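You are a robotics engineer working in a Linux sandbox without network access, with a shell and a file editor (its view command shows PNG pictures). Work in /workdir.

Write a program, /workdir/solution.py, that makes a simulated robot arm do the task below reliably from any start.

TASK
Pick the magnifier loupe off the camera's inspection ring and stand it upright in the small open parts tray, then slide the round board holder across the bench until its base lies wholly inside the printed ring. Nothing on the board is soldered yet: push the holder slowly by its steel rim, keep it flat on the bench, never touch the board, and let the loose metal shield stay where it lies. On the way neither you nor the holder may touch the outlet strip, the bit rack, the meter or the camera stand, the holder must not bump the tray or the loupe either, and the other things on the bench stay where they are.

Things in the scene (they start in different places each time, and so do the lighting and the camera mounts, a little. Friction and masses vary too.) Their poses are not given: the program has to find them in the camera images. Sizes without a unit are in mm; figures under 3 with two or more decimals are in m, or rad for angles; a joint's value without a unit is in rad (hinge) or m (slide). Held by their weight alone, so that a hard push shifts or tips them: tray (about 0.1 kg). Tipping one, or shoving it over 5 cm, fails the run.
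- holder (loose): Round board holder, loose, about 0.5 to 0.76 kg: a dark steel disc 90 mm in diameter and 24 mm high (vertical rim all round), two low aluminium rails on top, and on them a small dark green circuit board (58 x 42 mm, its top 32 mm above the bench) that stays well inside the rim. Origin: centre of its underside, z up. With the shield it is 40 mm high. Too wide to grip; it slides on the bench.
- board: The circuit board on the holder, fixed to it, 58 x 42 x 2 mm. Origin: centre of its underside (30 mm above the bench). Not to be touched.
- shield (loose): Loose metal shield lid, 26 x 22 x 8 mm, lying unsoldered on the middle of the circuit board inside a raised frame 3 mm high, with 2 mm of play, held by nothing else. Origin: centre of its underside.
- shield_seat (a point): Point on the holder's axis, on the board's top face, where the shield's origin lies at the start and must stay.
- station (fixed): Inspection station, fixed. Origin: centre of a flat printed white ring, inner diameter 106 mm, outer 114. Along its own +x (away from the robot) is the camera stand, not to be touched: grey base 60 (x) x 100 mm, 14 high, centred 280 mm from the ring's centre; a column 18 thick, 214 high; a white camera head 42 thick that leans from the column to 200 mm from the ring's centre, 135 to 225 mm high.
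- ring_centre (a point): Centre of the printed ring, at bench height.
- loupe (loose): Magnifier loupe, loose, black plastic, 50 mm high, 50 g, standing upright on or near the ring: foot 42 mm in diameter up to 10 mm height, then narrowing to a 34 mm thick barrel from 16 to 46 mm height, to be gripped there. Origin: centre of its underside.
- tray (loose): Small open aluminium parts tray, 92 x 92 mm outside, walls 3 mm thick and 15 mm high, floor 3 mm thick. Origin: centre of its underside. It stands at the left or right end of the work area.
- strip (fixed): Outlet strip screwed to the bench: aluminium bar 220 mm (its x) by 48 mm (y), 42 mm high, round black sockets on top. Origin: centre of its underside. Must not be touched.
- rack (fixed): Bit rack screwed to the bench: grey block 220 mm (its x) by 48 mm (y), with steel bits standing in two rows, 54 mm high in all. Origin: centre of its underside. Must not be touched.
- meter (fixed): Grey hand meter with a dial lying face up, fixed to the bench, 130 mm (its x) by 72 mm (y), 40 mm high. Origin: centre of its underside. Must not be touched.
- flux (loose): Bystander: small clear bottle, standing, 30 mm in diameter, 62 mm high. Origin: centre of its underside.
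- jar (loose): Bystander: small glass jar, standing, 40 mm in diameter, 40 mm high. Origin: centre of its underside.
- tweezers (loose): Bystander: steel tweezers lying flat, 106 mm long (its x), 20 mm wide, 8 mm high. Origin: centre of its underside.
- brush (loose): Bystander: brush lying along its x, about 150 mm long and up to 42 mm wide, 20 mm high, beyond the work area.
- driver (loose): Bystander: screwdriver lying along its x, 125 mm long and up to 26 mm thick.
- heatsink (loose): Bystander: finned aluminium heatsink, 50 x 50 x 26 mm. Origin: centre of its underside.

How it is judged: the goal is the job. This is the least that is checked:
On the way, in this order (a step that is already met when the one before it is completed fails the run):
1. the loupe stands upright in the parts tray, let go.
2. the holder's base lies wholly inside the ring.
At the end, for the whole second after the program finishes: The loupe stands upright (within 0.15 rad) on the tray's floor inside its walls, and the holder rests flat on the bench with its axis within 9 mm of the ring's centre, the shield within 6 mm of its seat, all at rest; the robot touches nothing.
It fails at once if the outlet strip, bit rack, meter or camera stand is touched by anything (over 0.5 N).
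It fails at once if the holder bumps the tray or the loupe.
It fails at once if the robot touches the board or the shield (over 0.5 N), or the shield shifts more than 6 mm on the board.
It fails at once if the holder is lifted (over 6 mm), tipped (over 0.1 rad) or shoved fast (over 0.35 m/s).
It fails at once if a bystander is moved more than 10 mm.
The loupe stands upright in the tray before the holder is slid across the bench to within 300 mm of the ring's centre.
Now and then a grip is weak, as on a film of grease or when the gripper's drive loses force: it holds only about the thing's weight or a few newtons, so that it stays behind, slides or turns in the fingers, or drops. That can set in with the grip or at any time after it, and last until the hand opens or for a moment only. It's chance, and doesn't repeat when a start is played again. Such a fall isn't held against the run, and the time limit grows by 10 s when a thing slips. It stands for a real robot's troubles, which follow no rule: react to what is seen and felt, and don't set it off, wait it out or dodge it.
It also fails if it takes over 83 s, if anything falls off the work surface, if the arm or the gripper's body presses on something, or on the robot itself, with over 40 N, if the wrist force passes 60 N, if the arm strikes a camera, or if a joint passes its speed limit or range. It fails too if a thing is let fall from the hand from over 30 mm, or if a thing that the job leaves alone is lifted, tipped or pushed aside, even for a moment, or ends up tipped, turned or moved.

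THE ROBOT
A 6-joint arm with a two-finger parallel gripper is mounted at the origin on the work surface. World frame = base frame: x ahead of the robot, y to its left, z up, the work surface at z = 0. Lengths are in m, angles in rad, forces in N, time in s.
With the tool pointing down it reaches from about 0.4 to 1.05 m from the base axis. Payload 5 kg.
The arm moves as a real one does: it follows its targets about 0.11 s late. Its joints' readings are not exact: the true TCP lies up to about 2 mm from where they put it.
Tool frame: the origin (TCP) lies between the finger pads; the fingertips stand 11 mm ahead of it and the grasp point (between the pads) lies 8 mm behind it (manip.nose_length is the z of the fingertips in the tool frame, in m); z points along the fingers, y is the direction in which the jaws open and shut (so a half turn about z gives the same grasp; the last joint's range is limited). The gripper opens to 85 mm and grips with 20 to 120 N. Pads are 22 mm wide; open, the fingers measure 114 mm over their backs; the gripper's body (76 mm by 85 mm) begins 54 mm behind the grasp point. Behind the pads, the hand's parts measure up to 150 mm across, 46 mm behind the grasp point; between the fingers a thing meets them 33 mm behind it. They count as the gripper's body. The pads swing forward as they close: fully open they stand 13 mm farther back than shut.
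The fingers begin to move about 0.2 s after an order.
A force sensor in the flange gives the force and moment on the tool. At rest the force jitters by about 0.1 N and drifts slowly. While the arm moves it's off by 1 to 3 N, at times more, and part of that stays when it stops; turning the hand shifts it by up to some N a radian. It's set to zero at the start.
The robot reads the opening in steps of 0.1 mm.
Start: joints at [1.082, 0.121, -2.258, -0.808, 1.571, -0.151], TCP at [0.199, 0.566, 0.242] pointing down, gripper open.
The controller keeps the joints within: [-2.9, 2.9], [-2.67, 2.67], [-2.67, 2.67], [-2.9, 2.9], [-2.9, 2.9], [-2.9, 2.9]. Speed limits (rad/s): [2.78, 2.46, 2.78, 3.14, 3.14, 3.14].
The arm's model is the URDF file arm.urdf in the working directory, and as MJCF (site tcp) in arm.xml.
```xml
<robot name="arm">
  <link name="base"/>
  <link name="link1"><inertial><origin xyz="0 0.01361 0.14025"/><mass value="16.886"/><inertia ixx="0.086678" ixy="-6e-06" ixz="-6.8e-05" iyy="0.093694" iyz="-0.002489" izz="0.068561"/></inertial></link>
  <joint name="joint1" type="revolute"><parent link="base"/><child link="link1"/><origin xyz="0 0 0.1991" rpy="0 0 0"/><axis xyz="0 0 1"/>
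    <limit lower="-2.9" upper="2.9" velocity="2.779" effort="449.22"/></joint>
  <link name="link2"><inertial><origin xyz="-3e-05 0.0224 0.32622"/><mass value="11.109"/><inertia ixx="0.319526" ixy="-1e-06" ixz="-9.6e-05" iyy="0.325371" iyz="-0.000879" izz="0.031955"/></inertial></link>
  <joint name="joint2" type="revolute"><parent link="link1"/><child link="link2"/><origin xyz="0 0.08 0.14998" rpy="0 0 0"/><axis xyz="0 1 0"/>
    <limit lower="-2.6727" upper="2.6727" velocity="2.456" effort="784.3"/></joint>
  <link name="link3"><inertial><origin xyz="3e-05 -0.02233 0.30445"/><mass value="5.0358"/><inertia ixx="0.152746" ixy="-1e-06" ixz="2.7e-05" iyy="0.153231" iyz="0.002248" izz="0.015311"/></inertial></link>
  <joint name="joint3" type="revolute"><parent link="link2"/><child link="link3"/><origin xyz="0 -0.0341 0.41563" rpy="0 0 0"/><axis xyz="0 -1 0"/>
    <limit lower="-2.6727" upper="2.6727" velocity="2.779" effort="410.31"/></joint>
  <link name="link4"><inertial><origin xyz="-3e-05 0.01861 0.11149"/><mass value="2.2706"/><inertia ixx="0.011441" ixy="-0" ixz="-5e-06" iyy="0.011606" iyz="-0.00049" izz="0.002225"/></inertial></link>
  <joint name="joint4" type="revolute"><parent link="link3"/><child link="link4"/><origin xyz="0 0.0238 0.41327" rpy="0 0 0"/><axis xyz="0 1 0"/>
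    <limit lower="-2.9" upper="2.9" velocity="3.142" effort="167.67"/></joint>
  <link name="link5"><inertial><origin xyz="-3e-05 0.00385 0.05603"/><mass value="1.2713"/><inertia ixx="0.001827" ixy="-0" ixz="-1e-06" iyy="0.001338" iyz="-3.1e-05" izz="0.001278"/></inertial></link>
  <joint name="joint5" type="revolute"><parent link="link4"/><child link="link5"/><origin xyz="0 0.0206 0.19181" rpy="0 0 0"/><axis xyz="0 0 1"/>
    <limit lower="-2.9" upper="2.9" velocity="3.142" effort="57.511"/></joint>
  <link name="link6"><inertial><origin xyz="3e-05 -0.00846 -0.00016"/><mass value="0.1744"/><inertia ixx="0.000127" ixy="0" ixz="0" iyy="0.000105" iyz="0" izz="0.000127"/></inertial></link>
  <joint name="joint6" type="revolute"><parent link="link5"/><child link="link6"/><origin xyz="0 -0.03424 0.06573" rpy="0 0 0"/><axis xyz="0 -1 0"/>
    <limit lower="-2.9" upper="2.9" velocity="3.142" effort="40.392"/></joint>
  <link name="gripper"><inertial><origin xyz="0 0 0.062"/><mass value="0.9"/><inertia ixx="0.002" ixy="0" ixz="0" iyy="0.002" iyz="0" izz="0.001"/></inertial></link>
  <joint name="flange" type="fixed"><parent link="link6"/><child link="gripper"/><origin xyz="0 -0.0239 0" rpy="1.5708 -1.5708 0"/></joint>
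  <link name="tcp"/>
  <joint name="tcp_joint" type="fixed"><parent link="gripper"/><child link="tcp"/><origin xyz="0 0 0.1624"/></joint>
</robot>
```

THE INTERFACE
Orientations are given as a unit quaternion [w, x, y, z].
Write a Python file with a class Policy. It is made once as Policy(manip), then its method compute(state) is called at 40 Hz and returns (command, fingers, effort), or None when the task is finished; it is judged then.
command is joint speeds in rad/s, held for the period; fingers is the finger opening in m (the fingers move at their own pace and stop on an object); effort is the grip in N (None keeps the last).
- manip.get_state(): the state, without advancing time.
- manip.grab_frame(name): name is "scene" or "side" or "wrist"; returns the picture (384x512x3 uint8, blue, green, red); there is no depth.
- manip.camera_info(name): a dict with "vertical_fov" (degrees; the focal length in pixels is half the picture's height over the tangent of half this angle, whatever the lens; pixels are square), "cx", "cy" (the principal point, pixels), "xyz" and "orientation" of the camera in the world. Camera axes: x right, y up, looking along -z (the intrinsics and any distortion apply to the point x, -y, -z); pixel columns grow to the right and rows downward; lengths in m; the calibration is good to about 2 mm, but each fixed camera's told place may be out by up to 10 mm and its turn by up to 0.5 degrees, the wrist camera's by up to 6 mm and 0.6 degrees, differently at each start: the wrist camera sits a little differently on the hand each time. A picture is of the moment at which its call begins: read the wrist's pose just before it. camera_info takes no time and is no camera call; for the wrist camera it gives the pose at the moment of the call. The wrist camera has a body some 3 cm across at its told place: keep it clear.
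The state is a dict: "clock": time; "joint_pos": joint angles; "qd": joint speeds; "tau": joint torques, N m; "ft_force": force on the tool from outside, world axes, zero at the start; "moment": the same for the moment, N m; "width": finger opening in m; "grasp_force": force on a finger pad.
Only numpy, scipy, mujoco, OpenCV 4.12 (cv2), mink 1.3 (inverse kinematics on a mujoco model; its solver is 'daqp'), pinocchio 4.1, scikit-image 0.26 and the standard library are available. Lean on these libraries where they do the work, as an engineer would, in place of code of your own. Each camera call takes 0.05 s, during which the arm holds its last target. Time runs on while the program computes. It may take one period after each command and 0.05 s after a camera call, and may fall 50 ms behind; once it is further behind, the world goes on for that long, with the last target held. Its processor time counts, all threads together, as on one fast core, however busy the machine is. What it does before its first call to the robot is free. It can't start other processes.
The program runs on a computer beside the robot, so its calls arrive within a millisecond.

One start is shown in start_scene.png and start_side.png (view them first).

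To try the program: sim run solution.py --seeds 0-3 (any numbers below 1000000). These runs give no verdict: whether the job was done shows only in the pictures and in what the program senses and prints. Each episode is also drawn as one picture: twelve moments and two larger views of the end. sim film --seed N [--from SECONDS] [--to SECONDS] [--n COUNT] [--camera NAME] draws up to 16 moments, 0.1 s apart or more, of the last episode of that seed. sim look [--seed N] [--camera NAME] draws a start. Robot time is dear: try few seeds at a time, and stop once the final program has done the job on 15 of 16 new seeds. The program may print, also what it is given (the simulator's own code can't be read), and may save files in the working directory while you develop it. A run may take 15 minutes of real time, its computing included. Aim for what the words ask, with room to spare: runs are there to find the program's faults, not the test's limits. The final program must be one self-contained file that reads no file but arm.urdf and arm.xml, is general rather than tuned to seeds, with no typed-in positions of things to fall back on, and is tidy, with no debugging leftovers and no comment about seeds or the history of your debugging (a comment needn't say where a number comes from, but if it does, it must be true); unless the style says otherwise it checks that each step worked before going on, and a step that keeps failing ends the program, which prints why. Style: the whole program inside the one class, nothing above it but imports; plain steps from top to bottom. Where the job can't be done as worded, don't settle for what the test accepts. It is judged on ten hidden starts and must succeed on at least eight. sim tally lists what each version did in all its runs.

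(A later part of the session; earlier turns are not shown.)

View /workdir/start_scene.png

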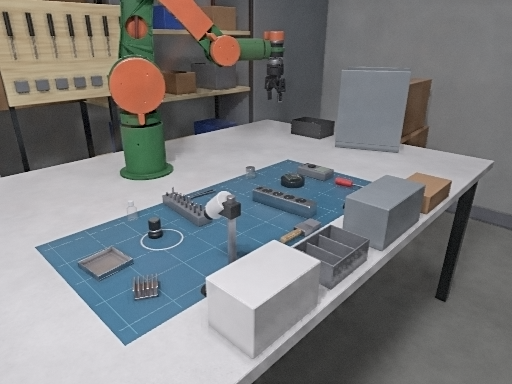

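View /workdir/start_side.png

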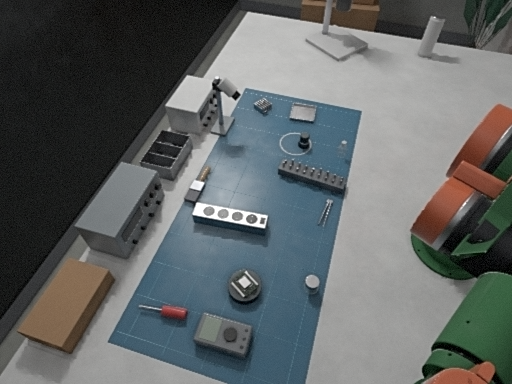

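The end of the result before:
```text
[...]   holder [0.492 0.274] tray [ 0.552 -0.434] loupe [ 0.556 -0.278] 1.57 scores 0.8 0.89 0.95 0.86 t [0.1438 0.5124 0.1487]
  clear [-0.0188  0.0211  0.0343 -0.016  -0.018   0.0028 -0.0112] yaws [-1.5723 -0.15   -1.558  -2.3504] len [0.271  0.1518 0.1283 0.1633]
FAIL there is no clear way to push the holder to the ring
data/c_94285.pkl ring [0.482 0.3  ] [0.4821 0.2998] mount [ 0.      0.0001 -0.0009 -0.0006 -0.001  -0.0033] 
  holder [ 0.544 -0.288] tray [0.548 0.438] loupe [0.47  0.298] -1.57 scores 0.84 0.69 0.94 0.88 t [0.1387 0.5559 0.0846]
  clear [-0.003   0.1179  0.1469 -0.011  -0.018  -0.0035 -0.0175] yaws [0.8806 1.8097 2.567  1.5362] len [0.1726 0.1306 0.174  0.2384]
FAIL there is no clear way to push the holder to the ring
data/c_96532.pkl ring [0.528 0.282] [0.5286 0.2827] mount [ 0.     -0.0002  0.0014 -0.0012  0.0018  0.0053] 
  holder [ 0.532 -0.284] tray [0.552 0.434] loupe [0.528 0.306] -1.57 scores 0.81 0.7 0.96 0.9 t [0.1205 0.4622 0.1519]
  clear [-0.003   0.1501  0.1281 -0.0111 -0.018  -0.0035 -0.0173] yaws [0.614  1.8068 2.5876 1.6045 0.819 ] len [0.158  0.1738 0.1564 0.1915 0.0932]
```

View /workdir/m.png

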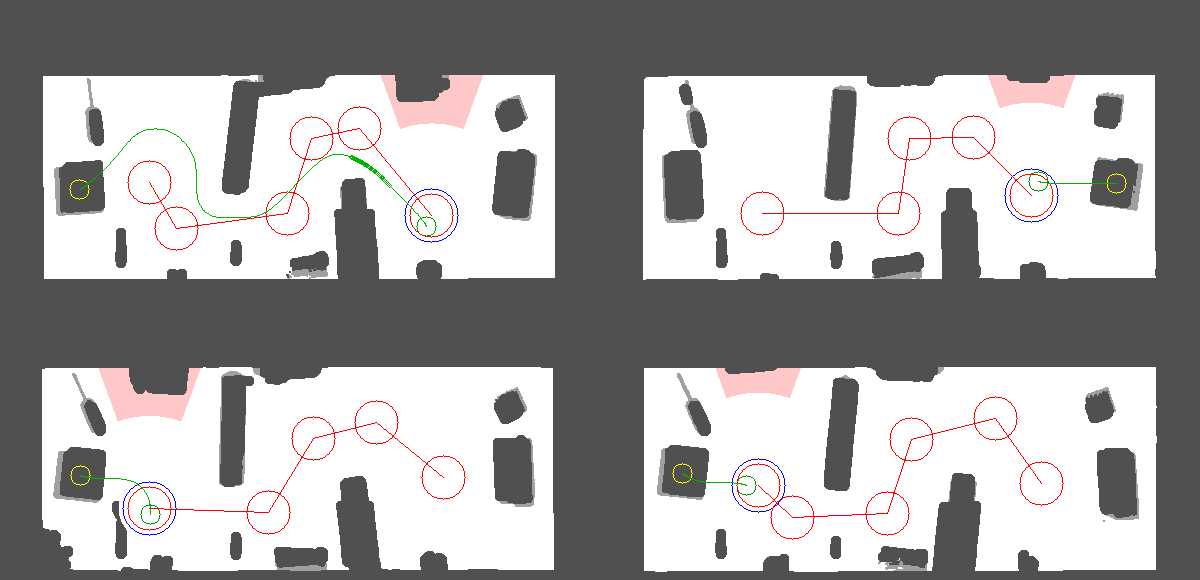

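```bash
cd /workdir; cat > dev/t.py <<'E'
from off import *
P=Policy(M())
for z in (0.019,0.07,0.11,0.16):
    o=[]
    for x in (0.48,0.47,0.46,0.45,0.44,0.43):
        for _ in P.move([x,0,z,0,0]):pass
        o.append(P.arm.q[2])
    print(z,np.array(o),P.arm.q)
out=[]
for f in sorted(glob.glob('data/c_*')):
    P,V=load(f,7);P.ring=P.find_ring(V[:5]);P.calibrate_on_ring(V);P.map_bench(V)
    b=V[0]['im'][50:200,60:150].reshape(-1,3).mean(0);print(b,V[4]['im'][50:200,350:450].reshape(-1,3).mean(0))
    print([ (P.fit_circle(v,P.ring,.055,0,True)[0]-P.ring)*1e3 for v in V if P.fit_circle(v,P.ring,.055,0,True)[0] is not None])
    print([ (P.fit_circle(v,P.holder,.045,.024)[0]-P.holder)*1e3 for v in V if P.fit_circle(v,P.holder,.045,.024)[0] is not None])
    r=[]
    for v in V[5:7]:
        r+=[(v['im']*(0.6+0.4*v['clear'][...,None])).astype(np.uint8),cv2.applyColorMap(np.clip((v['blue']+0.1)*510,0,255).astype(np.uint8),cv2.COLORMAP_JET)]
    out.append(np.hstack(r))
cv2.imwrite('m.png',np.vstack(out))
E
python dev/t.py
```

View /workdir/m.png

```text
0.019 [-2.5534 -2.5761 -2.5984 -2.6205 -2.6422 -2.6635] [-0.2116  0.8428 -2.6635 -1.9355  1.5708 -0.2116]
0.07 [-2.6    -2.6245 -2.6488 -2.6727 -2.6727 -2.6727] [-0.2019  0.5734 -2.6727 -1.6662  1.5678 -0.2019]
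0.11 [-2.6176 -2.6429 -2.6682 -2.6727 -2.6727 -2.6727] [-0.1981  0.327  -2.6727 -1.4096  1.5666 -0.1981]
0.16 [-2.6139 -2.639  -2.6641 -2.6727 -2.6727 -2.6727] [-0.2004  0.0304 -2.6727 -1.1105  1.5673 -0.2004]
[152.1258 159.0382 159.3656] [145.6447 152.6993 153.1677]
[array([0.0294, 0.0056]), array([ 0.0518, -0.0335]), array([-0.0997,  0.1974]), array([-0.0849,  0.0509]), array([ 0.0293, -0.1077])]
[array([2.2418, 0.9382]), array([-0.0842, -0.7318]), array([-0.7906, -0.9712])]
[163.2542 169.889  170.6299] [147.4015 154.0345 154.8128]
[array([ 0.2082, -0.2417]), array([ 0.1508, -0.0681]), array([0.1189, 0.1259]), array([-0.025 , -0.0836]), array([ 0.0534, -0.0269])]
[array([-1.2186,  2.655 ]), array([0.6223, 0.0287]), array([ 0.0609, -0.231 ])]
[157.1839 158.4452 158.8544] [150.4844 151.8387 152.2687]
[array([-0.0135, -0.1635]), array([0.0645, 0.0269]), array([-0.103 ,  0.1244])]
[array([-3.8144,  2.9137]), array([-3.3848,  1.18  ]), array([-3.7863,  0.3849]), array([ 3.4837, -0.2189]), array([-3.705 , -3.5938])]
[174.44   176.6164 176.2854] [160.3775 162.6173 162.5448]
[array([-0.0206, -0.184 ]), array([-0.1437,  0.1214]), array([0.1126, 0.19  ])]
[array([-3.0317,  1.4914]), array([-2.3142, -0.5242]), array([-1.6489, -1.2638]), array([0.7907, 4.8926]), array([ 4.5415, -3.4058])]
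```

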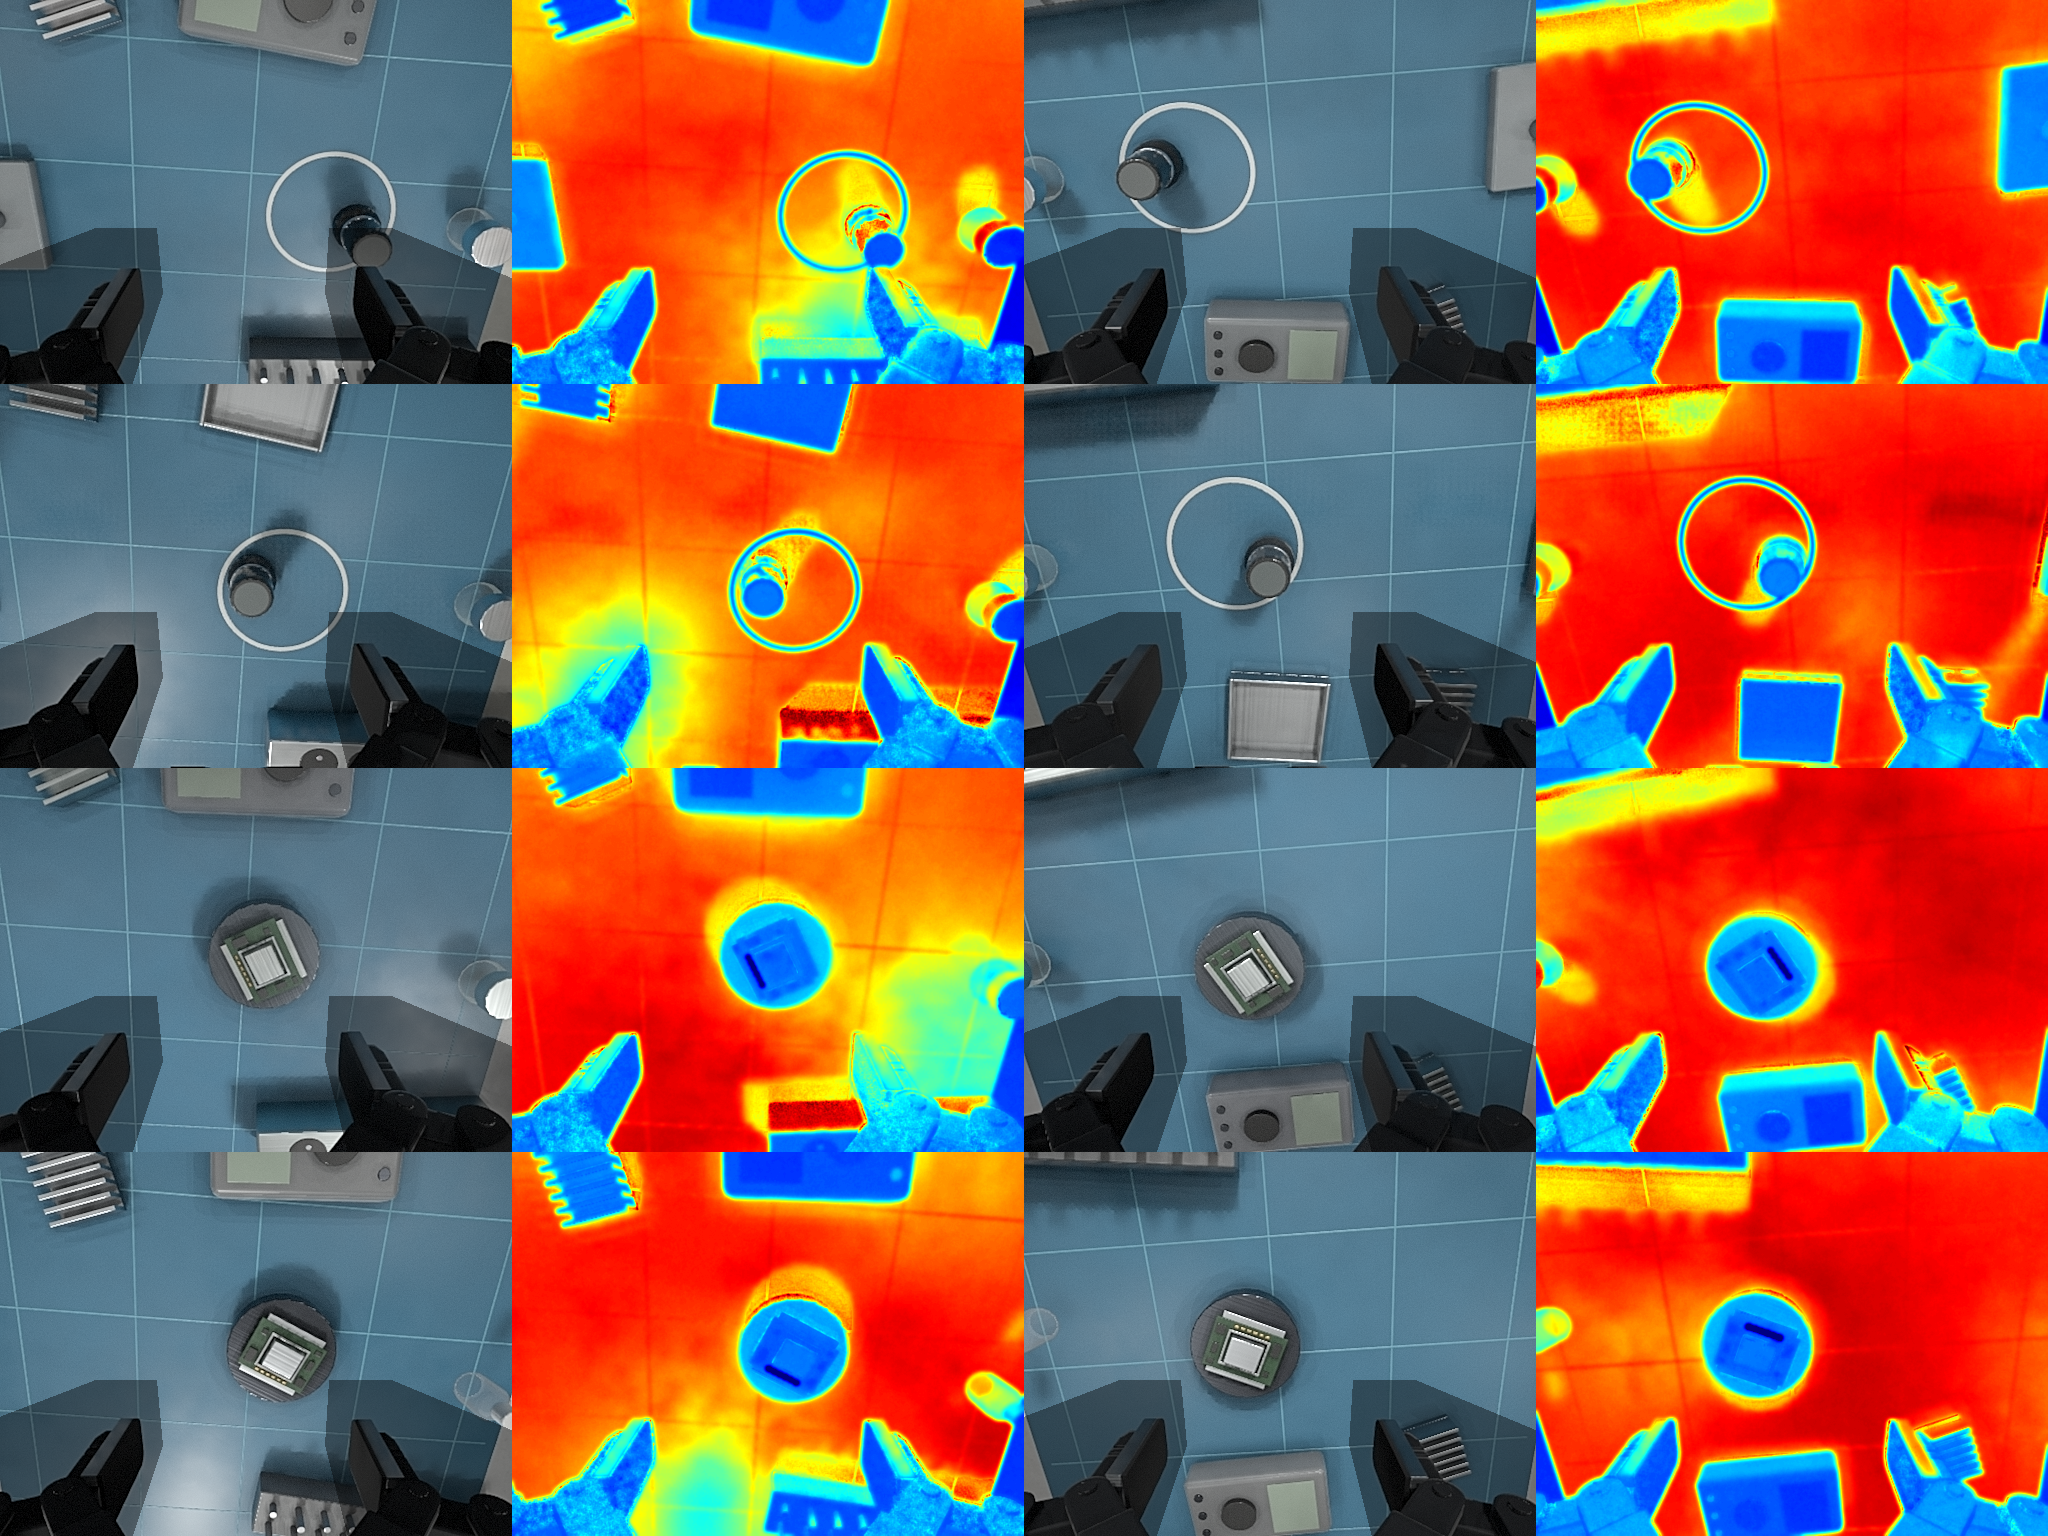

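```bash
cd /workdir; cat > dev/ed.py <<'E'
def edit(*pairs,f='solution.py'):
    s=open(f).read()
    for a,b in pairs:
        assert s.count(a)==1,(s.count(a),a)
        s=s.replace(a,b)
    open(f,'w').write(s)
def method(name,new,f='solution.py'):
    import re
    s=open(f).read()
    m=re.search(r'    def %s\(.*?\n(?=\n    (def |# ---|@))'%name,s,re.S);assert m,name
    open(f,'w').write(s[:m.start()]+new.strip('\n')+'\n'+s[m.end():])
E
PYTHONPATH=dev python - <<'E'
from ed import *
edit(("[0.52, y, 0.40, 0.0, 0.2]","[0.50, y, 0.46, 0.0, 0.22]"),
("    WRIST_RANGE = 2.78\n","    WRIST_RANGE = 2.78\n    INNER_REACH, INNER_REACH_PUSHING = 0.48, 0.44  # nearest the elbow lets the TCP come to the base\n"),
("""        outline = ((0.016, -0.006, 0.011), (0.016, 0.020, 0.011), (0.022, 0.040, -0.040),
""","""        tip = self.manip.nose_length - 0.013 * (self.state["width"] / self.OPEN) ** 3
        outline = ((0.016, -0.006, tip), (0.016, 0.018, tip), (0.020, 0.038, tip - 0.045),
"""),
("        return np.array([self.read(room, points) - radius for room, points, radius in parts])",
"""        elbow = np.linalg.norm(tcp, axis=1) - self.INNER_REACH_PUSHING
        return np.array([self.read(room, points) - radius for room, points, radius in parts] + [elbow])"""),
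("        yield from self.move([*(point - 0.07 * self.unit(yaw)), self.LOOK_Z, yaw, 0.0])","        yield from self.move([*self.reachable_xy(point - 0.07 * self.unit(yaw)), self.LOOK_Z, yaw, 0.0])"),
("    def widest_route(","""    def reachable_xy(self, xy):
        return xy * np.maximum(self.INNER_REACH / np.linalg.norm(xy, axis=-1, keepdims=True), 1.0)

    def widest_route("""),
("        z = np.full(len(route)","        route = self.reachable_xy(route)\n        z = np.full(len(route)"))
method('find_ring','''
    def find_ring(self, views):
        def line(offset):
            return abs(np.linalg.norm(offset, axis=-1) - self.RING_RADIUS) - 0.002

        ring, score = max((self.match(self.solid_at([view], 0.0), line) for view in views), key=lambda m: m[1])
        if score < 0.3:
            raise RuntimeError("the ring was not found")
        return ring
''')
edit(("class M:\n","class M:\n    nose_length=0.011\n"),f='dev/off.py')
E
cat > dev/wrap.py <<'E'

import pickle
Base=Policy
class Policy(Base):
    def __init__(s,m):
        np.set_printoptions(precision=4,suppress=True,linewidth=170)
        s.raw=[];s.log=[];s.id='%d'%(m.camera_info('side')['xyz'][2]*1e5);print('id',s.id);super().__init__(m)
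    def p(s,*a): print('%5.1f'%s.state['clock'],*a)
    def compute(s,st):
        s.log.append(np.r_[st['clock'],s.pose,st['width'],st['grasp_force'],st['ft_force'],st['joint_pos'],s.arm.q])
        r=None
        try: r=super().compute(st)
        finally:
            if r is None:
                pickle.dump(s.raw,open('data/r_%s.pkl'%s.id,'wb'));L=np.array(s.log);np.save('data/l_%s.npy'%s.id,L);s.p('end; max |q|',abs(L[:,11:17]).max(0))
        return r
    def make_view(s,c,im):
        s.raw.append(('wrist',c,im,dict(s.state),s.pose.copy()));return super().make_view(c,im)
    def map_bench(s,v):
        super().map_bench(v);s.p('ring',s.ring,'holder',s.holder,'tray',s.tray,'loupe',s.loupe,'mount',s.mount_error)
    def plan_push(s):
        c=super().plan_push();s.p('push legs',len(c)-1,'clear',(s.push_clearances(c).min(1)*1e3).round());return c
    def measure_holder(s,v,n):
        c=super().measure_holder(v,n);y=s.pose[3];s.p('holder ahead/left mm %.1f %.1f'%((c-n)@s.unit(y)*1e3,(c-n)@s.unit(y+np.pi/2)*1e3),'w',round(s.state['width'],4));return c
    def let_go(s):
        s.p('let go at',s.pose,'w',round(s.state['width'],4),round(s.state['grasp_force'],1));yield from super().let_go()
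E
cat solution.py dev/wrap.py > dev/run.py; cat >> dev/run.py <<'E'
    def find_loupe(s,v,near,reach):
        return near if len(v)==2 else super().find_loupe(v,near,reach)
E
sim run dev/run.py --seeds 0-1
```

```text
seed 0: ran (27.41 s, 0.46 s of it while the program computed)
  peaks (forces smoothed over 0.04 s; joint_speed as a share of its limit): {'wrist_N': 28.49, 'joint_speed': 0.51}
  printed:
    id 92795
      9.3 ring [ 0.4874 -0.2646] holder [0.554 0.3  ] tray [0.54 0.44] loupe [ 0.464 -0.256] mount [-0.0027  0.0033  0.0001  0.0006 -0.0064 -0.0041]
     21.7 let go at [0.54   0.44   0.0343 1.0472 0.    ] w 0.033 24.9
    The loupe stands in the tray, 0 mm off centre.
     25.8 holder ahead/left mm 0.5 -0.5 w 0.085
    Stopped: there is no clear way to push the holder to the ring
     25.8 end; max |q| [1.0819 0.7829 2.6007 1.5873 1.7421 2.3288]
seed 1: ran (73.28 s, 0.53 s of it while the program computed)
  peaks (forces smoothed over 0.04 s; joint_speed as a share of its limit): {'wrist_N': 26.66, 'joint_speed': 0.55}
  printed:
    id 94285
     10.2 ring [0.4856 0.2957] holder [ 0.544 -0.29 ] tray [0.55  0.436] loupe [0.472 0.296] mount [ 0.0035  0.0019  0.0003  0.0023 -0.0023 -0.0026]
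     17.6 let go at [ 0.55    0.436   0.0373 -1.5708  0.    ] w 0.0326 36.9
    The loupe stands in the tray, 0 mm off centre.
     22.9 holder ahead/left mm 1.0 -0.4 w 0.085
     22.9 push legs 6 clear [ 24. 125. 141.  20.  16.  17.   4.   8.]
     30.0 holder ahead/left mm -0.7 -0.8 w 0.06
     32.3 holder ahead/left mm -0.9 -0.5 w 0.06
     35.8 holder ahead/left mm -1.0 -0.0 w 0.06
     42.8 holder ahead/left mm -0.8 0.1 w 0.06
     50.3 holder ahead/left mm -1.0 0.1 w 0.06
     54.5 holder ahead/left mm -0.3 -0.6 w 0.06
     57.4 holder ahead/left mm -5.4 3.9 w 0.06
    The holder is 6 mm from the ring's centre; pushing again.
     57.4 push legs 1 clear [ 48. 154. 126.  26.  18.  81.  76.  74.]
     60.4 holder ahead/left mm 15.8 1.7 w 0.06
     62.3 holder ahead/left mm -6.2 2.5 w 0.06
    The holder is 7 mm from the ring's centre; pushing again.
     62.3 push legs 1 clear [ 48. 171. 124.  53.  59.  40.  42.  81.]
     65.3 holder ahead/left mm 15.9 1.8 w 0.06
     67.2 holder ahead/left mm -6.9 1.1 w 0.06
    The holder is 7 mm from the ring's centre; pushing again.
     67.2 push legs 1 clear [ 46. 163. 124.  43.  30.  26.  19.  99.]
     70.1 holder ahead/left mm 15.7 1.9 w 0.06
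     71.9 holder ahead/left mm -6.6 1.1 w 0.06
    The holder is 7 mm from the ring's centre; pushing again.
    Stopped: the holder is not in the ring after four tries
     71.9 end; max |q| [1.0819 0.8146 2.6682 1.8687 1.7421 2.7977]
seed 0 drawn, picture: /workdir/pics/film_8_0.png
seed 1 drawn, picture: /workdir/pics/film_8_1.png
2 run
```

```bash
cd /workdir; python dev/off.py 'data/r_*'; cp m.png m2.png; cat > dev/t.py <<'E'
from off import *
P,V=load('data/r_94285.pkl');P2,V2=load('data/r_92795.pkl')
v=[x['im'] for x in V[5:9]+V2[5:9]+V[14:18]]
cv2.imwrite('m.png',np.vstack([np.hstack(v[i:i+4]) for i in (0,4,8)]))
L=np.load('data/l_94285.npy')
for a,b,k in((10,18.5,6),(49,58,8)):
    print(L[(L[:,0]>a)&(L[:,0]<b)][::k,[0,1,2,3,4,6,7,8,9,10]])
print(L[L[:,13]<-2.64][::5,:6])
E
python dev/t.py
```

View /workdir/m.png

View /workdir/m2.png

```text
FAIL there is no clear way to push the holder to the ring
data/r_92795.pkl ring [ 0.484 -0.264] [ 0.4874 -0.2646] mount [-0.0027  0.0033  0.0001  0.0006 -0.0064 -0.0041] 
  holder [0.554 0.3  ] tray [0.54 0.44] loupe [ 0.464 -0.256] 1.05 scores 0.77 0.93 0.93 0.92 t [0.1016 0.3573 0.3074]
  clear [ 0.0176  0.0072  0.0172  0.0151  0.0011  0.0094 -0.0033  0.0183] yaws [-2.4007 -1.7656 -1.1133 -0.1599 -1.4053 -2.4286] len [0.1197 0.095  0.1373 0.1297 0.1048 0.2193]
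data/r_94285.pkl ring [0.482 0.3  ] [0.4856 0.2957] mount [ 0.0035  0.0019  0.0003  0.0023 -0.0023 -0.0026] 
  holder [ 0.544 -0.29 ] tray [0.55  0.436] loupe [0.472 0.296] -1.57 scores 0.81 0.9 0.97 0.9 t [0.0658 0.2848 0.0969]
  clear [0.0243 0.1249 0.141  0.0203 0.0157 0.0165 0.0038 0.0084] yaws [ 0.883   1.3921  1.8236 -2.9223  1.9522  1.3674] len [0.1504 0.0486 0.1282 0.1151 0.1345 0.1713]
[[10.025   0.482   0.37    0.16   -1.5708  0.085   0.     -5.4758  5.4852 -0.0527]
 [10.175   0.482   0.37    0.16   -1.5708  0.085   0.     -5.4599  5.4373  0.3494]
 [10.6167  0.4818  0.3683  0.1589 -1.5708  0.085   0.     -5.2923  5.6304  0.0893]
 [10.7667  0.4785  0.3438  0.1423 -1.5708  0.0795  0.     -5.9984  7.4871  0.7566]
 [10.9167  0.4733  0.3054  0.1164 -1.5708  0.0661  0.     -4.6836  6.6379  1.6599]
 [11.0667  0.472   0.296   0.11   -1.5708  0.0661  0.     -7.1845  4.0986 -0.648 ]
 [11.2167  0.472   0.296   0.11   -1.5708  0.0661  0.     -5.7465  5.509  -0.2746]
 [11.3667  0.472   0.296   0.1067 -1.5708  0.0661  0.     -5.0801  5.8601  0.6968]
 [11.5167  0.472   0.296   0.0927 -1.5708  0.0661  0.     -5.3003  5.0783  1.1186]
 [11.6667  0.472   0.296   0.0779 -1.5708  0.0661  0.     -6.4315  4.5495 -0.4757]
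 [11.8167  0.472   0.296   0.0631 -1.5708  0.0661  0.     -5.5011  5.6792  0.2023]
 [11.9667  0.472   0.296   0.0483 -1.5708  0.0661  0.     -4.9791  4.7549  0.4096]
 [12.1167  0.472   0.296   0.0343 -1.5708  0.0661  0.     -5.2097  5.996  -0.208 ]
 [12.2667  0.472   0.296   0.031  -1.5708  0.0661  0.     -5.5381  5.9495 -0.8137]
 [12.4167  0.472   0.296   0.031  -1.5708  0.0661  0.     -5.9139  5.1486  0.5032]
 [12.5667  0.472   0.296   0.031  -1.5708  0.0492  0.     -5.4762  5.6858  0.5354]
 [12.7167  0.472   0.296   0.031  -1.5708  0.033  28.2356 -9.8215  4.7514 16.8584]
 [12.8667  0.472   0.296   0.0318 -1.5708  0.0328 29.9378 -6.2491  5.811   0.875 ]
 [13.0167  0.472   0.296   0.0429 -1.5708  0.0335  2.0544 -5.698   5.0579 -0.6201]
 [13.1667  0.472   0.296   0.0571 -1.5708  0.0326 34.7611 -5.819   6.1692 -0.2977]
 [13.3167  0.472   0.296   0.0682 -1.5708  0.0326 34.8143 -5.0498  6.3505 -0.3873]
 [13.4667  0.472   0.296   0.069  -1.5708  0.0326 34.8324 -5.3956  5.6018  0.6544]
 [13.6167  0.472   0.296   0.069  -1.5708  0.0326 34.8335 -5.9375  5.3477 -0.7991]
 [13.7667  0.4752  0.3035  0.069  -1.5708  0.0326 34.8409 -5.3643  5.1101 -0.9355]
 [13.9167  0.4792  0.3247  0.069  -1.5708  0.0326 34.8414 -5.9823  4.6415 -0.4368]
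 [14.0667  0.4816  0.3462  0.0742 -1.5708  0.0326 34.8422 -5.5732  4.9771 -0.2374]
 [14.2167  0.4883  0.3667  0.08   -1.5708  0.0326 34.8426 -6.1603  4.9373 -0.4737]
 [14.3667  0.5008  0.385   0.081  -1.5708  0.0326 34.8422 -6.4469  5.4936  0.1855]
 [14.5167  0.5159  0.4016  0.081  -1.5708  0.0326 34.8446 -6.3987  6.1597 -0.2948]
 [14.6667  0.5315  0.4175  0.081  -1.5708  0.0326 34.845  -5.4473  5.2919 -0.4724]
 [14.8167  0.5461  0.4321  0.081  -1.5708  0.0326 34.8449 -5.709   5.2296 -0.6911]
 [14.9667  0.55    0.436   0.081  -1.5708  0.0326 34.8449 -5.1142  5.6586 -0.0144]
 [15.1167  0.55    0.436   0.081  -1.5708  0.0326 34.8449 -6.1779  5.0659 -0.5806]
 [15.2667  0.55    0.436   0.0792 -1.5708  0.0326 34.8447 -5.7521  5.7782 -0.3097]
 [15.4167  0.55    0.436   0.0672 -1.5708  0.0326 34.8446 -5.2453  5.1959  0.9597]
 [15.5667  0.55    0.436   0.064  -1.5708  0.0326 34.845  -5.8501  5.7238 -1.1162]
 [15.7167  0.55    0.436   0.064  -1.5708  0.0326 34.8426 -5.5569  5.763  -1.0358]
 [15.8667  0.55    0.436   0.0634 -1.5708  0.0326 34.8438 -6.0598  5.0591 -0.3981]
 [16.0167  0.55    0.436   0.0612 -1.5708  0.0326 34.8455 -5.854   5.3969 -0.1507]
 [16.1667  0.55    0.436   0.059  -1.5708  0.0326 34.8457 -5.7083  6.0232 -0.1426]
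 [16.3167  0.55    0.436   0.0567 -1.5708  0.0326 34.8455 -5.3721  6.0238 -0.3089]
 [16.4667  0.55    0.436   0.0545 -1.5708  0.0326 34.8455 -5.6419  5.5206 -0.4356]
 [16.6167  0.55    0.436   0.0522 -1.5708  0.0326 34.8456 -5.5086  5.8543 -0.0203]
 [16.7667  0.55    0.436   0.05   -1.5708  0.0326 34.8458 -5.7574  5.3639 -0.2024]
 [16.9167  0.55    0.436   0.0478 -1.5708  0.0326 34.8455 -5.4278  5.4595 -0.1832]
 [17.0667  0.55    0.436   0.0455 -1.5708  0.0326 34.8456 -5.9127  5.4888 -0.4327]
 [17.2167  0.55    0.436   0.0433 -1.5708  0.0326 34.8453 -5.7342  5.8145 -0.3572]
 [17.3667  0.55    0.436   0.041  -1.5708  0.0326 34.8453 -5.2509  5.2886 -0.8359]
 [17.5167  0.55    0.436   0.0388 -1.5708  0.0326 34.8451 -5.3057  5.4617 -0.3998]
 [17.6667  0.55    0.436   0.0373 -1.5708  0.0326 36.9155 -9.3247  3.6186 19.7864]
 [17.8167  0.55    0.436   0.0373 -1.5708  0.0326 37.4185 -9.9018  3.502  23.5102]
 [17.9667  0.55    0.436   0.0373 -1.5708  0.0533  0.     -5.4756  5.9221  0.2388]
 [18.1167  0.55    0.436   0.0373 -1.5708  0.0659  0.     -5.5087  5.6052  0.1835]
 [18.2667  0.55    0.436   0.0373 -1.5708  0.0661  0.     -5.5156  5.4989  0.1722]
 [18.4167  0.55    0.436   0.0444 -1.5708  0.0661  0.     -5.6936  5.506   0.0412]]
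[[49.0083  0.4895  0.0329  0.019   1.9537  0.06    1.2021  2.8495  0.2646  3.0197]
 [49.2083  0.485   0.0439  0.019   1.9537  0.06    1.2056  2.4377  0.4713  2.7044]
 [49.4083  0.4805  0.0549  0.019   1.9537  0.06    1.2057  2.3876  0.4965  2.2185]
 [49.6083  0.476   0.0659  0.019   1.9537  0.06    1.2125  1.6588  0.491   2.7533]
 [49.8083  0.4715  0.0769  0.019   1.9537  0.06    1.2139  2.603   0.1895  3.0044]
 [50.0083  0.4677  0.0861  0.019   1.9537  0.06    1.1779  2.5     1.1474  2.8695]
 [50.2083  0.4675  0.0865  0.019   1.9537  0.06    1.1388  1.9269  0.5247  2.7702]
 [50.4583  0.4677  0.0861  0.019   1.9537  0.06    0.7171  1.3723  1.502   1.9635]
 [50.6583  0.4696  0.0777  0.019   1.9285  0.06    0.      1.4151  2.8834  0.2905]
 [50.8583  0.4582  0.0748  0.019   1.7038  0.06    0.      2.202   2.1707  0.2993]
 [51.0583  0.4464  0.0746  0.019   1.4792  0.06    0.      0.7197  1.1043 -0.5832]
 [51.2583  0.4406  0.0754  0.019   1.3669  0.06    0.      0.3562  1.1344 -0.7401]
 [51.4583  0.4417  0.0813  0.019   1.3669  0.06    0.      0.497   0.5294 -0.0265]
 [51.6583  0.4441  0.0929  0.019   1.3669  0.06    0.1285  0.1904  0.4885  0.1239]
 [51.8583  0.4465  0.1046  0.019   1.3669  0.06    0.7254  0.2411 -1.4711 -0.2948]
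 [52.0583  0.4489  0.1163  0.019   1.3669  0.06    0.8921 -0.3614 -1.4193  0.9016]
 [52.2583  0.4512  0.1279  0.019   1.3669  0.06    0.8743 -0.0607 -1.4383  0.9875]
 [52.4583  0.4536  0.1396  0.019   1.3669  0.06    0.8704 -0.3859 -1.1799  1.0947]
 [52.6583  0.456   0.1513  0.019   1.3669  0.06    0.8736  0.1673 -1.8126  1.4519]
 [52.8583  0.4584  0.163   0.019   1.3669  0.06    0.8631 -0.0044 -0.8587  1.0994]
 [53.0583  0.4608  0.1746  0.019   1.3669  0.06    0.8541 -0.5198 -1.0606  0.8086]
 [53.2583  0.4631  0.1863  0.019   1.3669  0.06    0.8431  0.444  -1.5071  0.5315]
 [53.4583  0.4655  0.198   0.019   1.3669  0.06    0.8325 -0.06   -0.7529  0.7916]
 [53.6583  0.4679  0.2096  0.019   1.3669  0.06    0.8216  0.2709 -1.1728  0.166 ]
 [53.8583  0.4703  0.2213  0.019   1.3669  0.06    0.811   0.5372 -1.431  -0.0716]
 [54.0583  0.4726  0.2329  0.019   1.3669  0.06    0.8005 -0.0016 -1.3399  0.1573]
 [54.2583  0.4735  0.2374  0.019   1.3669  0.06    0.5871  0.0652  0.0885 -1.2061]
 [54.4583  0.4735  0.2374  0.019   1.3669  0.06    0.5526  0.5794 -0.7581 -0.6161]
 [54.7083  0.4739  0.2394  0.019   1.3669  0.06    0.3938  1.2539 -0.3961  0.524 ]
 [54.9083  0.4746  0.2442  0.019   1.3669  0.06    1.0948  0.1066 -1.5598  1.6678]
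 [55.1083  0.4754  0.249   0.019   1.3669  0.06    0.8262 -0.0274 -0.9456 -0.8882]
 [55.3083  0.476   0.2528  0.019   1.3669  0.06    0.8102  0.3721 -0.5521 -1.2432]
 [55.5083  0.476   0.2528  0.019   1.3669  0.06    0.7122  0.4048 -0.6188 -1.5458]
 [55.7083  0.4759  0.2518  0.019   1.3669  0.06    0.69    0.5562 -0.4958 -1.168 ]
 [55.9083  0.475   0.2448  0.019   1.3669  0.06    0.      0.4179  1.0997  0.0428]
 [56.1083  0.4749  0.2446  0.026   1.3669  0.06    0.      0.9149  0.4911  0.0256]
 [56.3083  0.4749  0.2446  0.0621  1.3669  0.06    0.     -0.2395 -0.0474 -2.0801]
 [56.5083  0.4749  0.2446  0.0995  1.3669  0.06    0.      0.6254  0.1144 -0.3411]
 [56.7083  0.4749  0.2446  0.11    1.3669  0.06    0.      1.2103  0.7527  0.6238]
 [56.9083  0.4736  0.2379  0.1295  1.3669  0.06    0.      1.3432  0.905  -0.0163]
 [57.1083  0.4715  0.2278  0.1592  1.3669  0.06    0.      0.2557 -0.6488  0.433 ]
 [57.3083  0.4714  0.2275  0.16    1.3669  0.06    0.      0.9163  0.7393  0.936 ]
 [57.5583  0.4713  0.2277  0.1598  1.3639  0.06    0.      0.423   0.7286  0.0023]
 [57.7583  0.4646  0.2342  0.1492  1.2198  0.06    0.      0.9617  0.1738  1.056 ]
 [57.9583  0.4502  0.2483  0.1262  0.9082  0.06    0.     -1.2871 -0.0611  0.8996]]
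[[7.525  0.4415 0.0583 0.2607 0.     0.0739]
 [7.65   0.4353 0.1097 0.2393 0.     0.0581]
 [7.775  0.429  0.1611 0.2179 0.     0.0424]
 [7.9    0.4227 0.2126 0.1964 0.     0.0267]]
```

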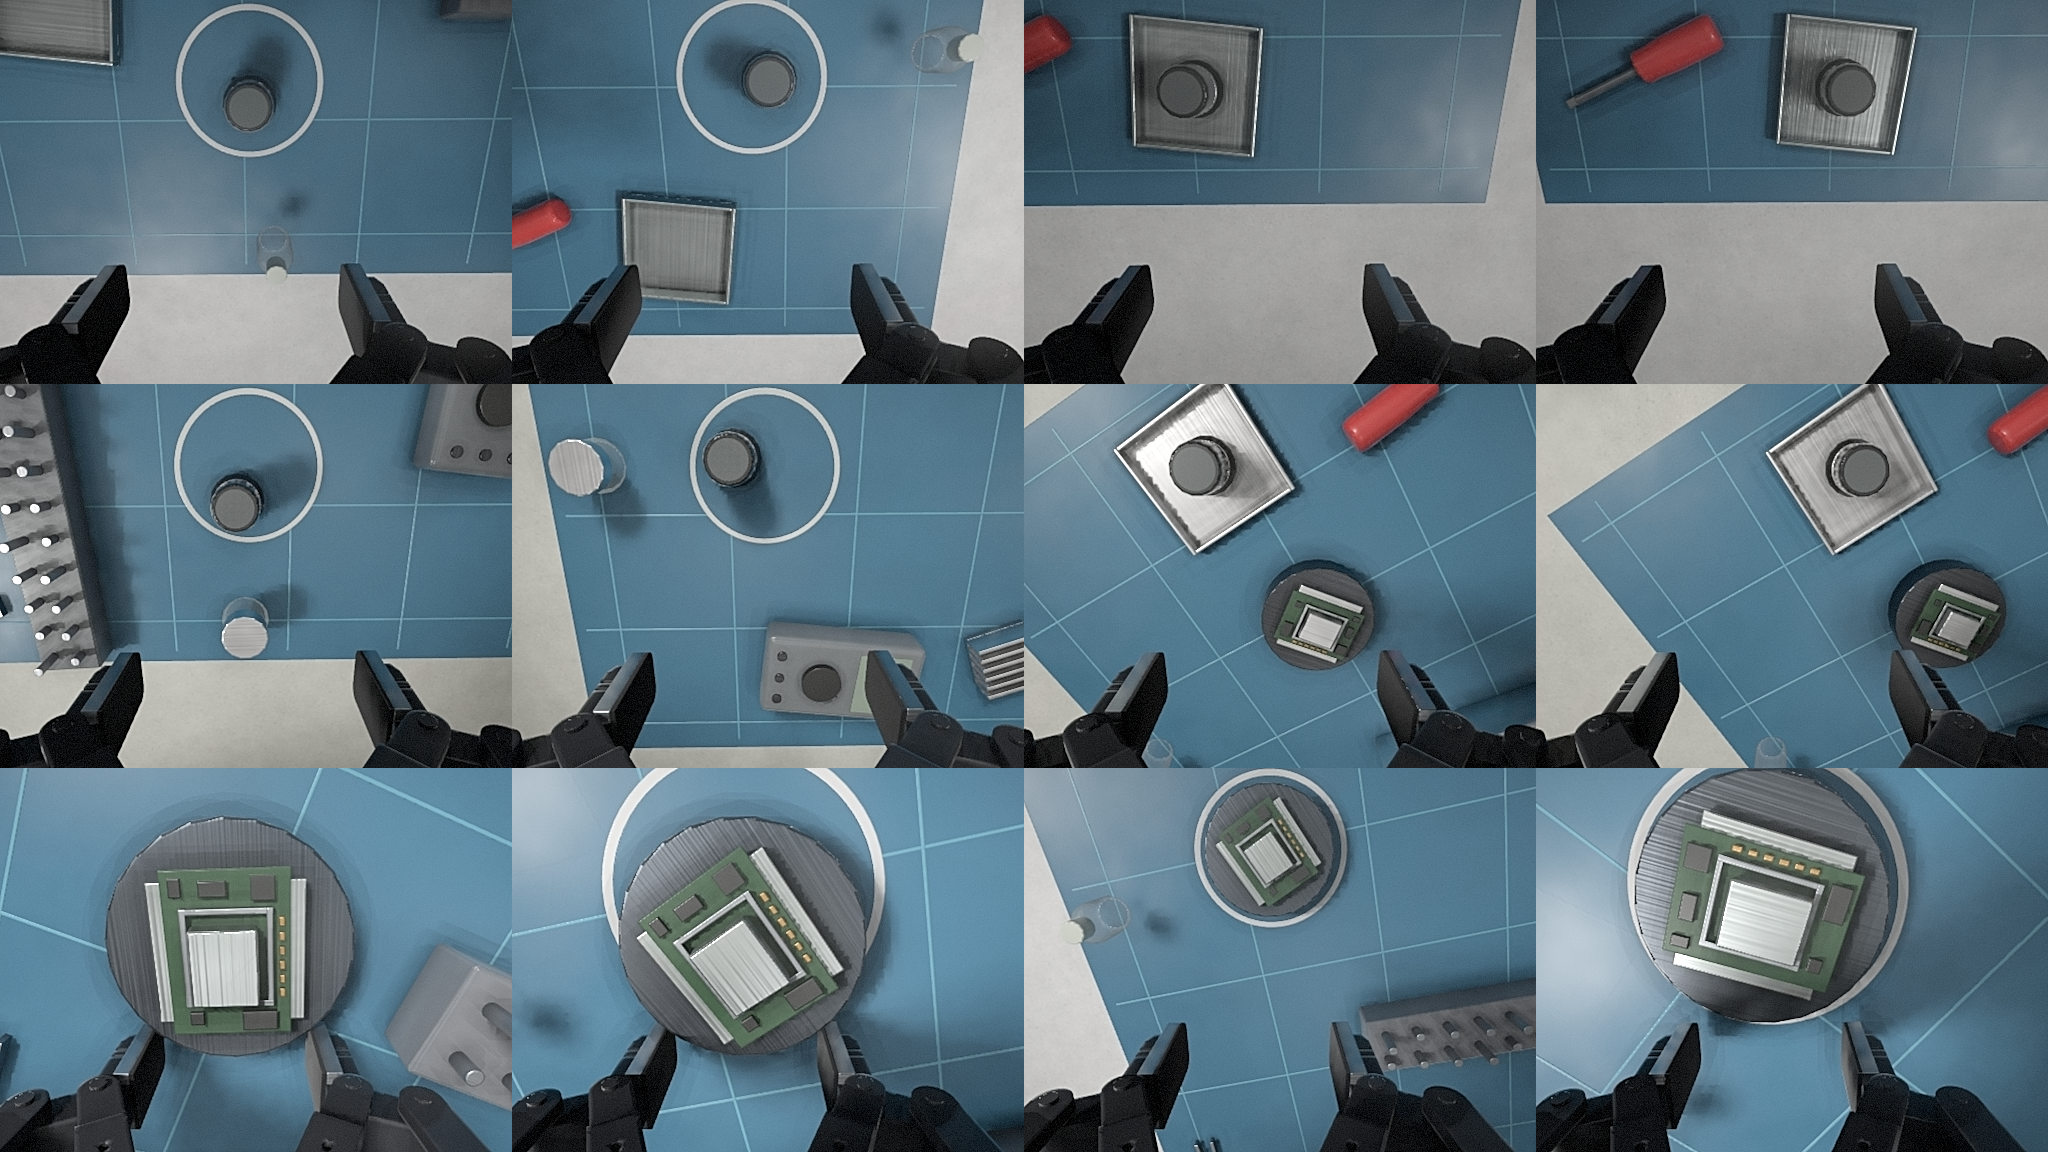

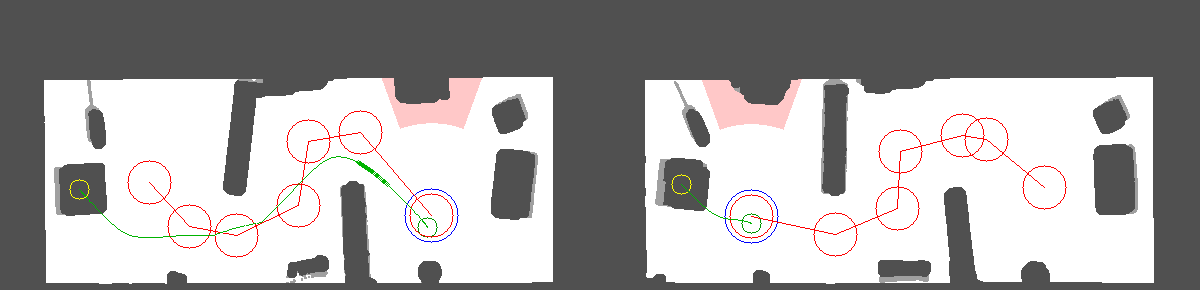

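```bash
cd /workdir; cat > dev/t.py <<'E'
from off import *
rows=[]
for f in sorted(glob.glob('data/r_*')):
    P,V=load(f);P.ring=P.find_ring(V[:5]);P.calibrate_on_ring(V[:7]);P.map_bench(V[:7]);r=[]
    for v,c in zip(V[5:9],(P.loupe,P.loupe,P.tray,P.tray)):
        A=np.array([[0,.0002,c[0]-.04],[.0002,0,c[1]-.04],[0,0,1]])
        im=cv2.warpPerspective(v['im'],P.homography(v,.05)@A,(400,400),flags=cv2.INTER_CUBIC|cv2.WARP_INVERSE_MAP)
        im=(255*(im/255)**.7).astype(np.uint8)
        for k in range(0,400,25): cv2.line(im,(k,197),(k,203),(0,0,255))
        r.append(im)
    rows.append(np.hstack(r))
cv2.imwrite('m.png',np.vstack(rows))
E
python dev/t.py
```

View /workdir/m.png

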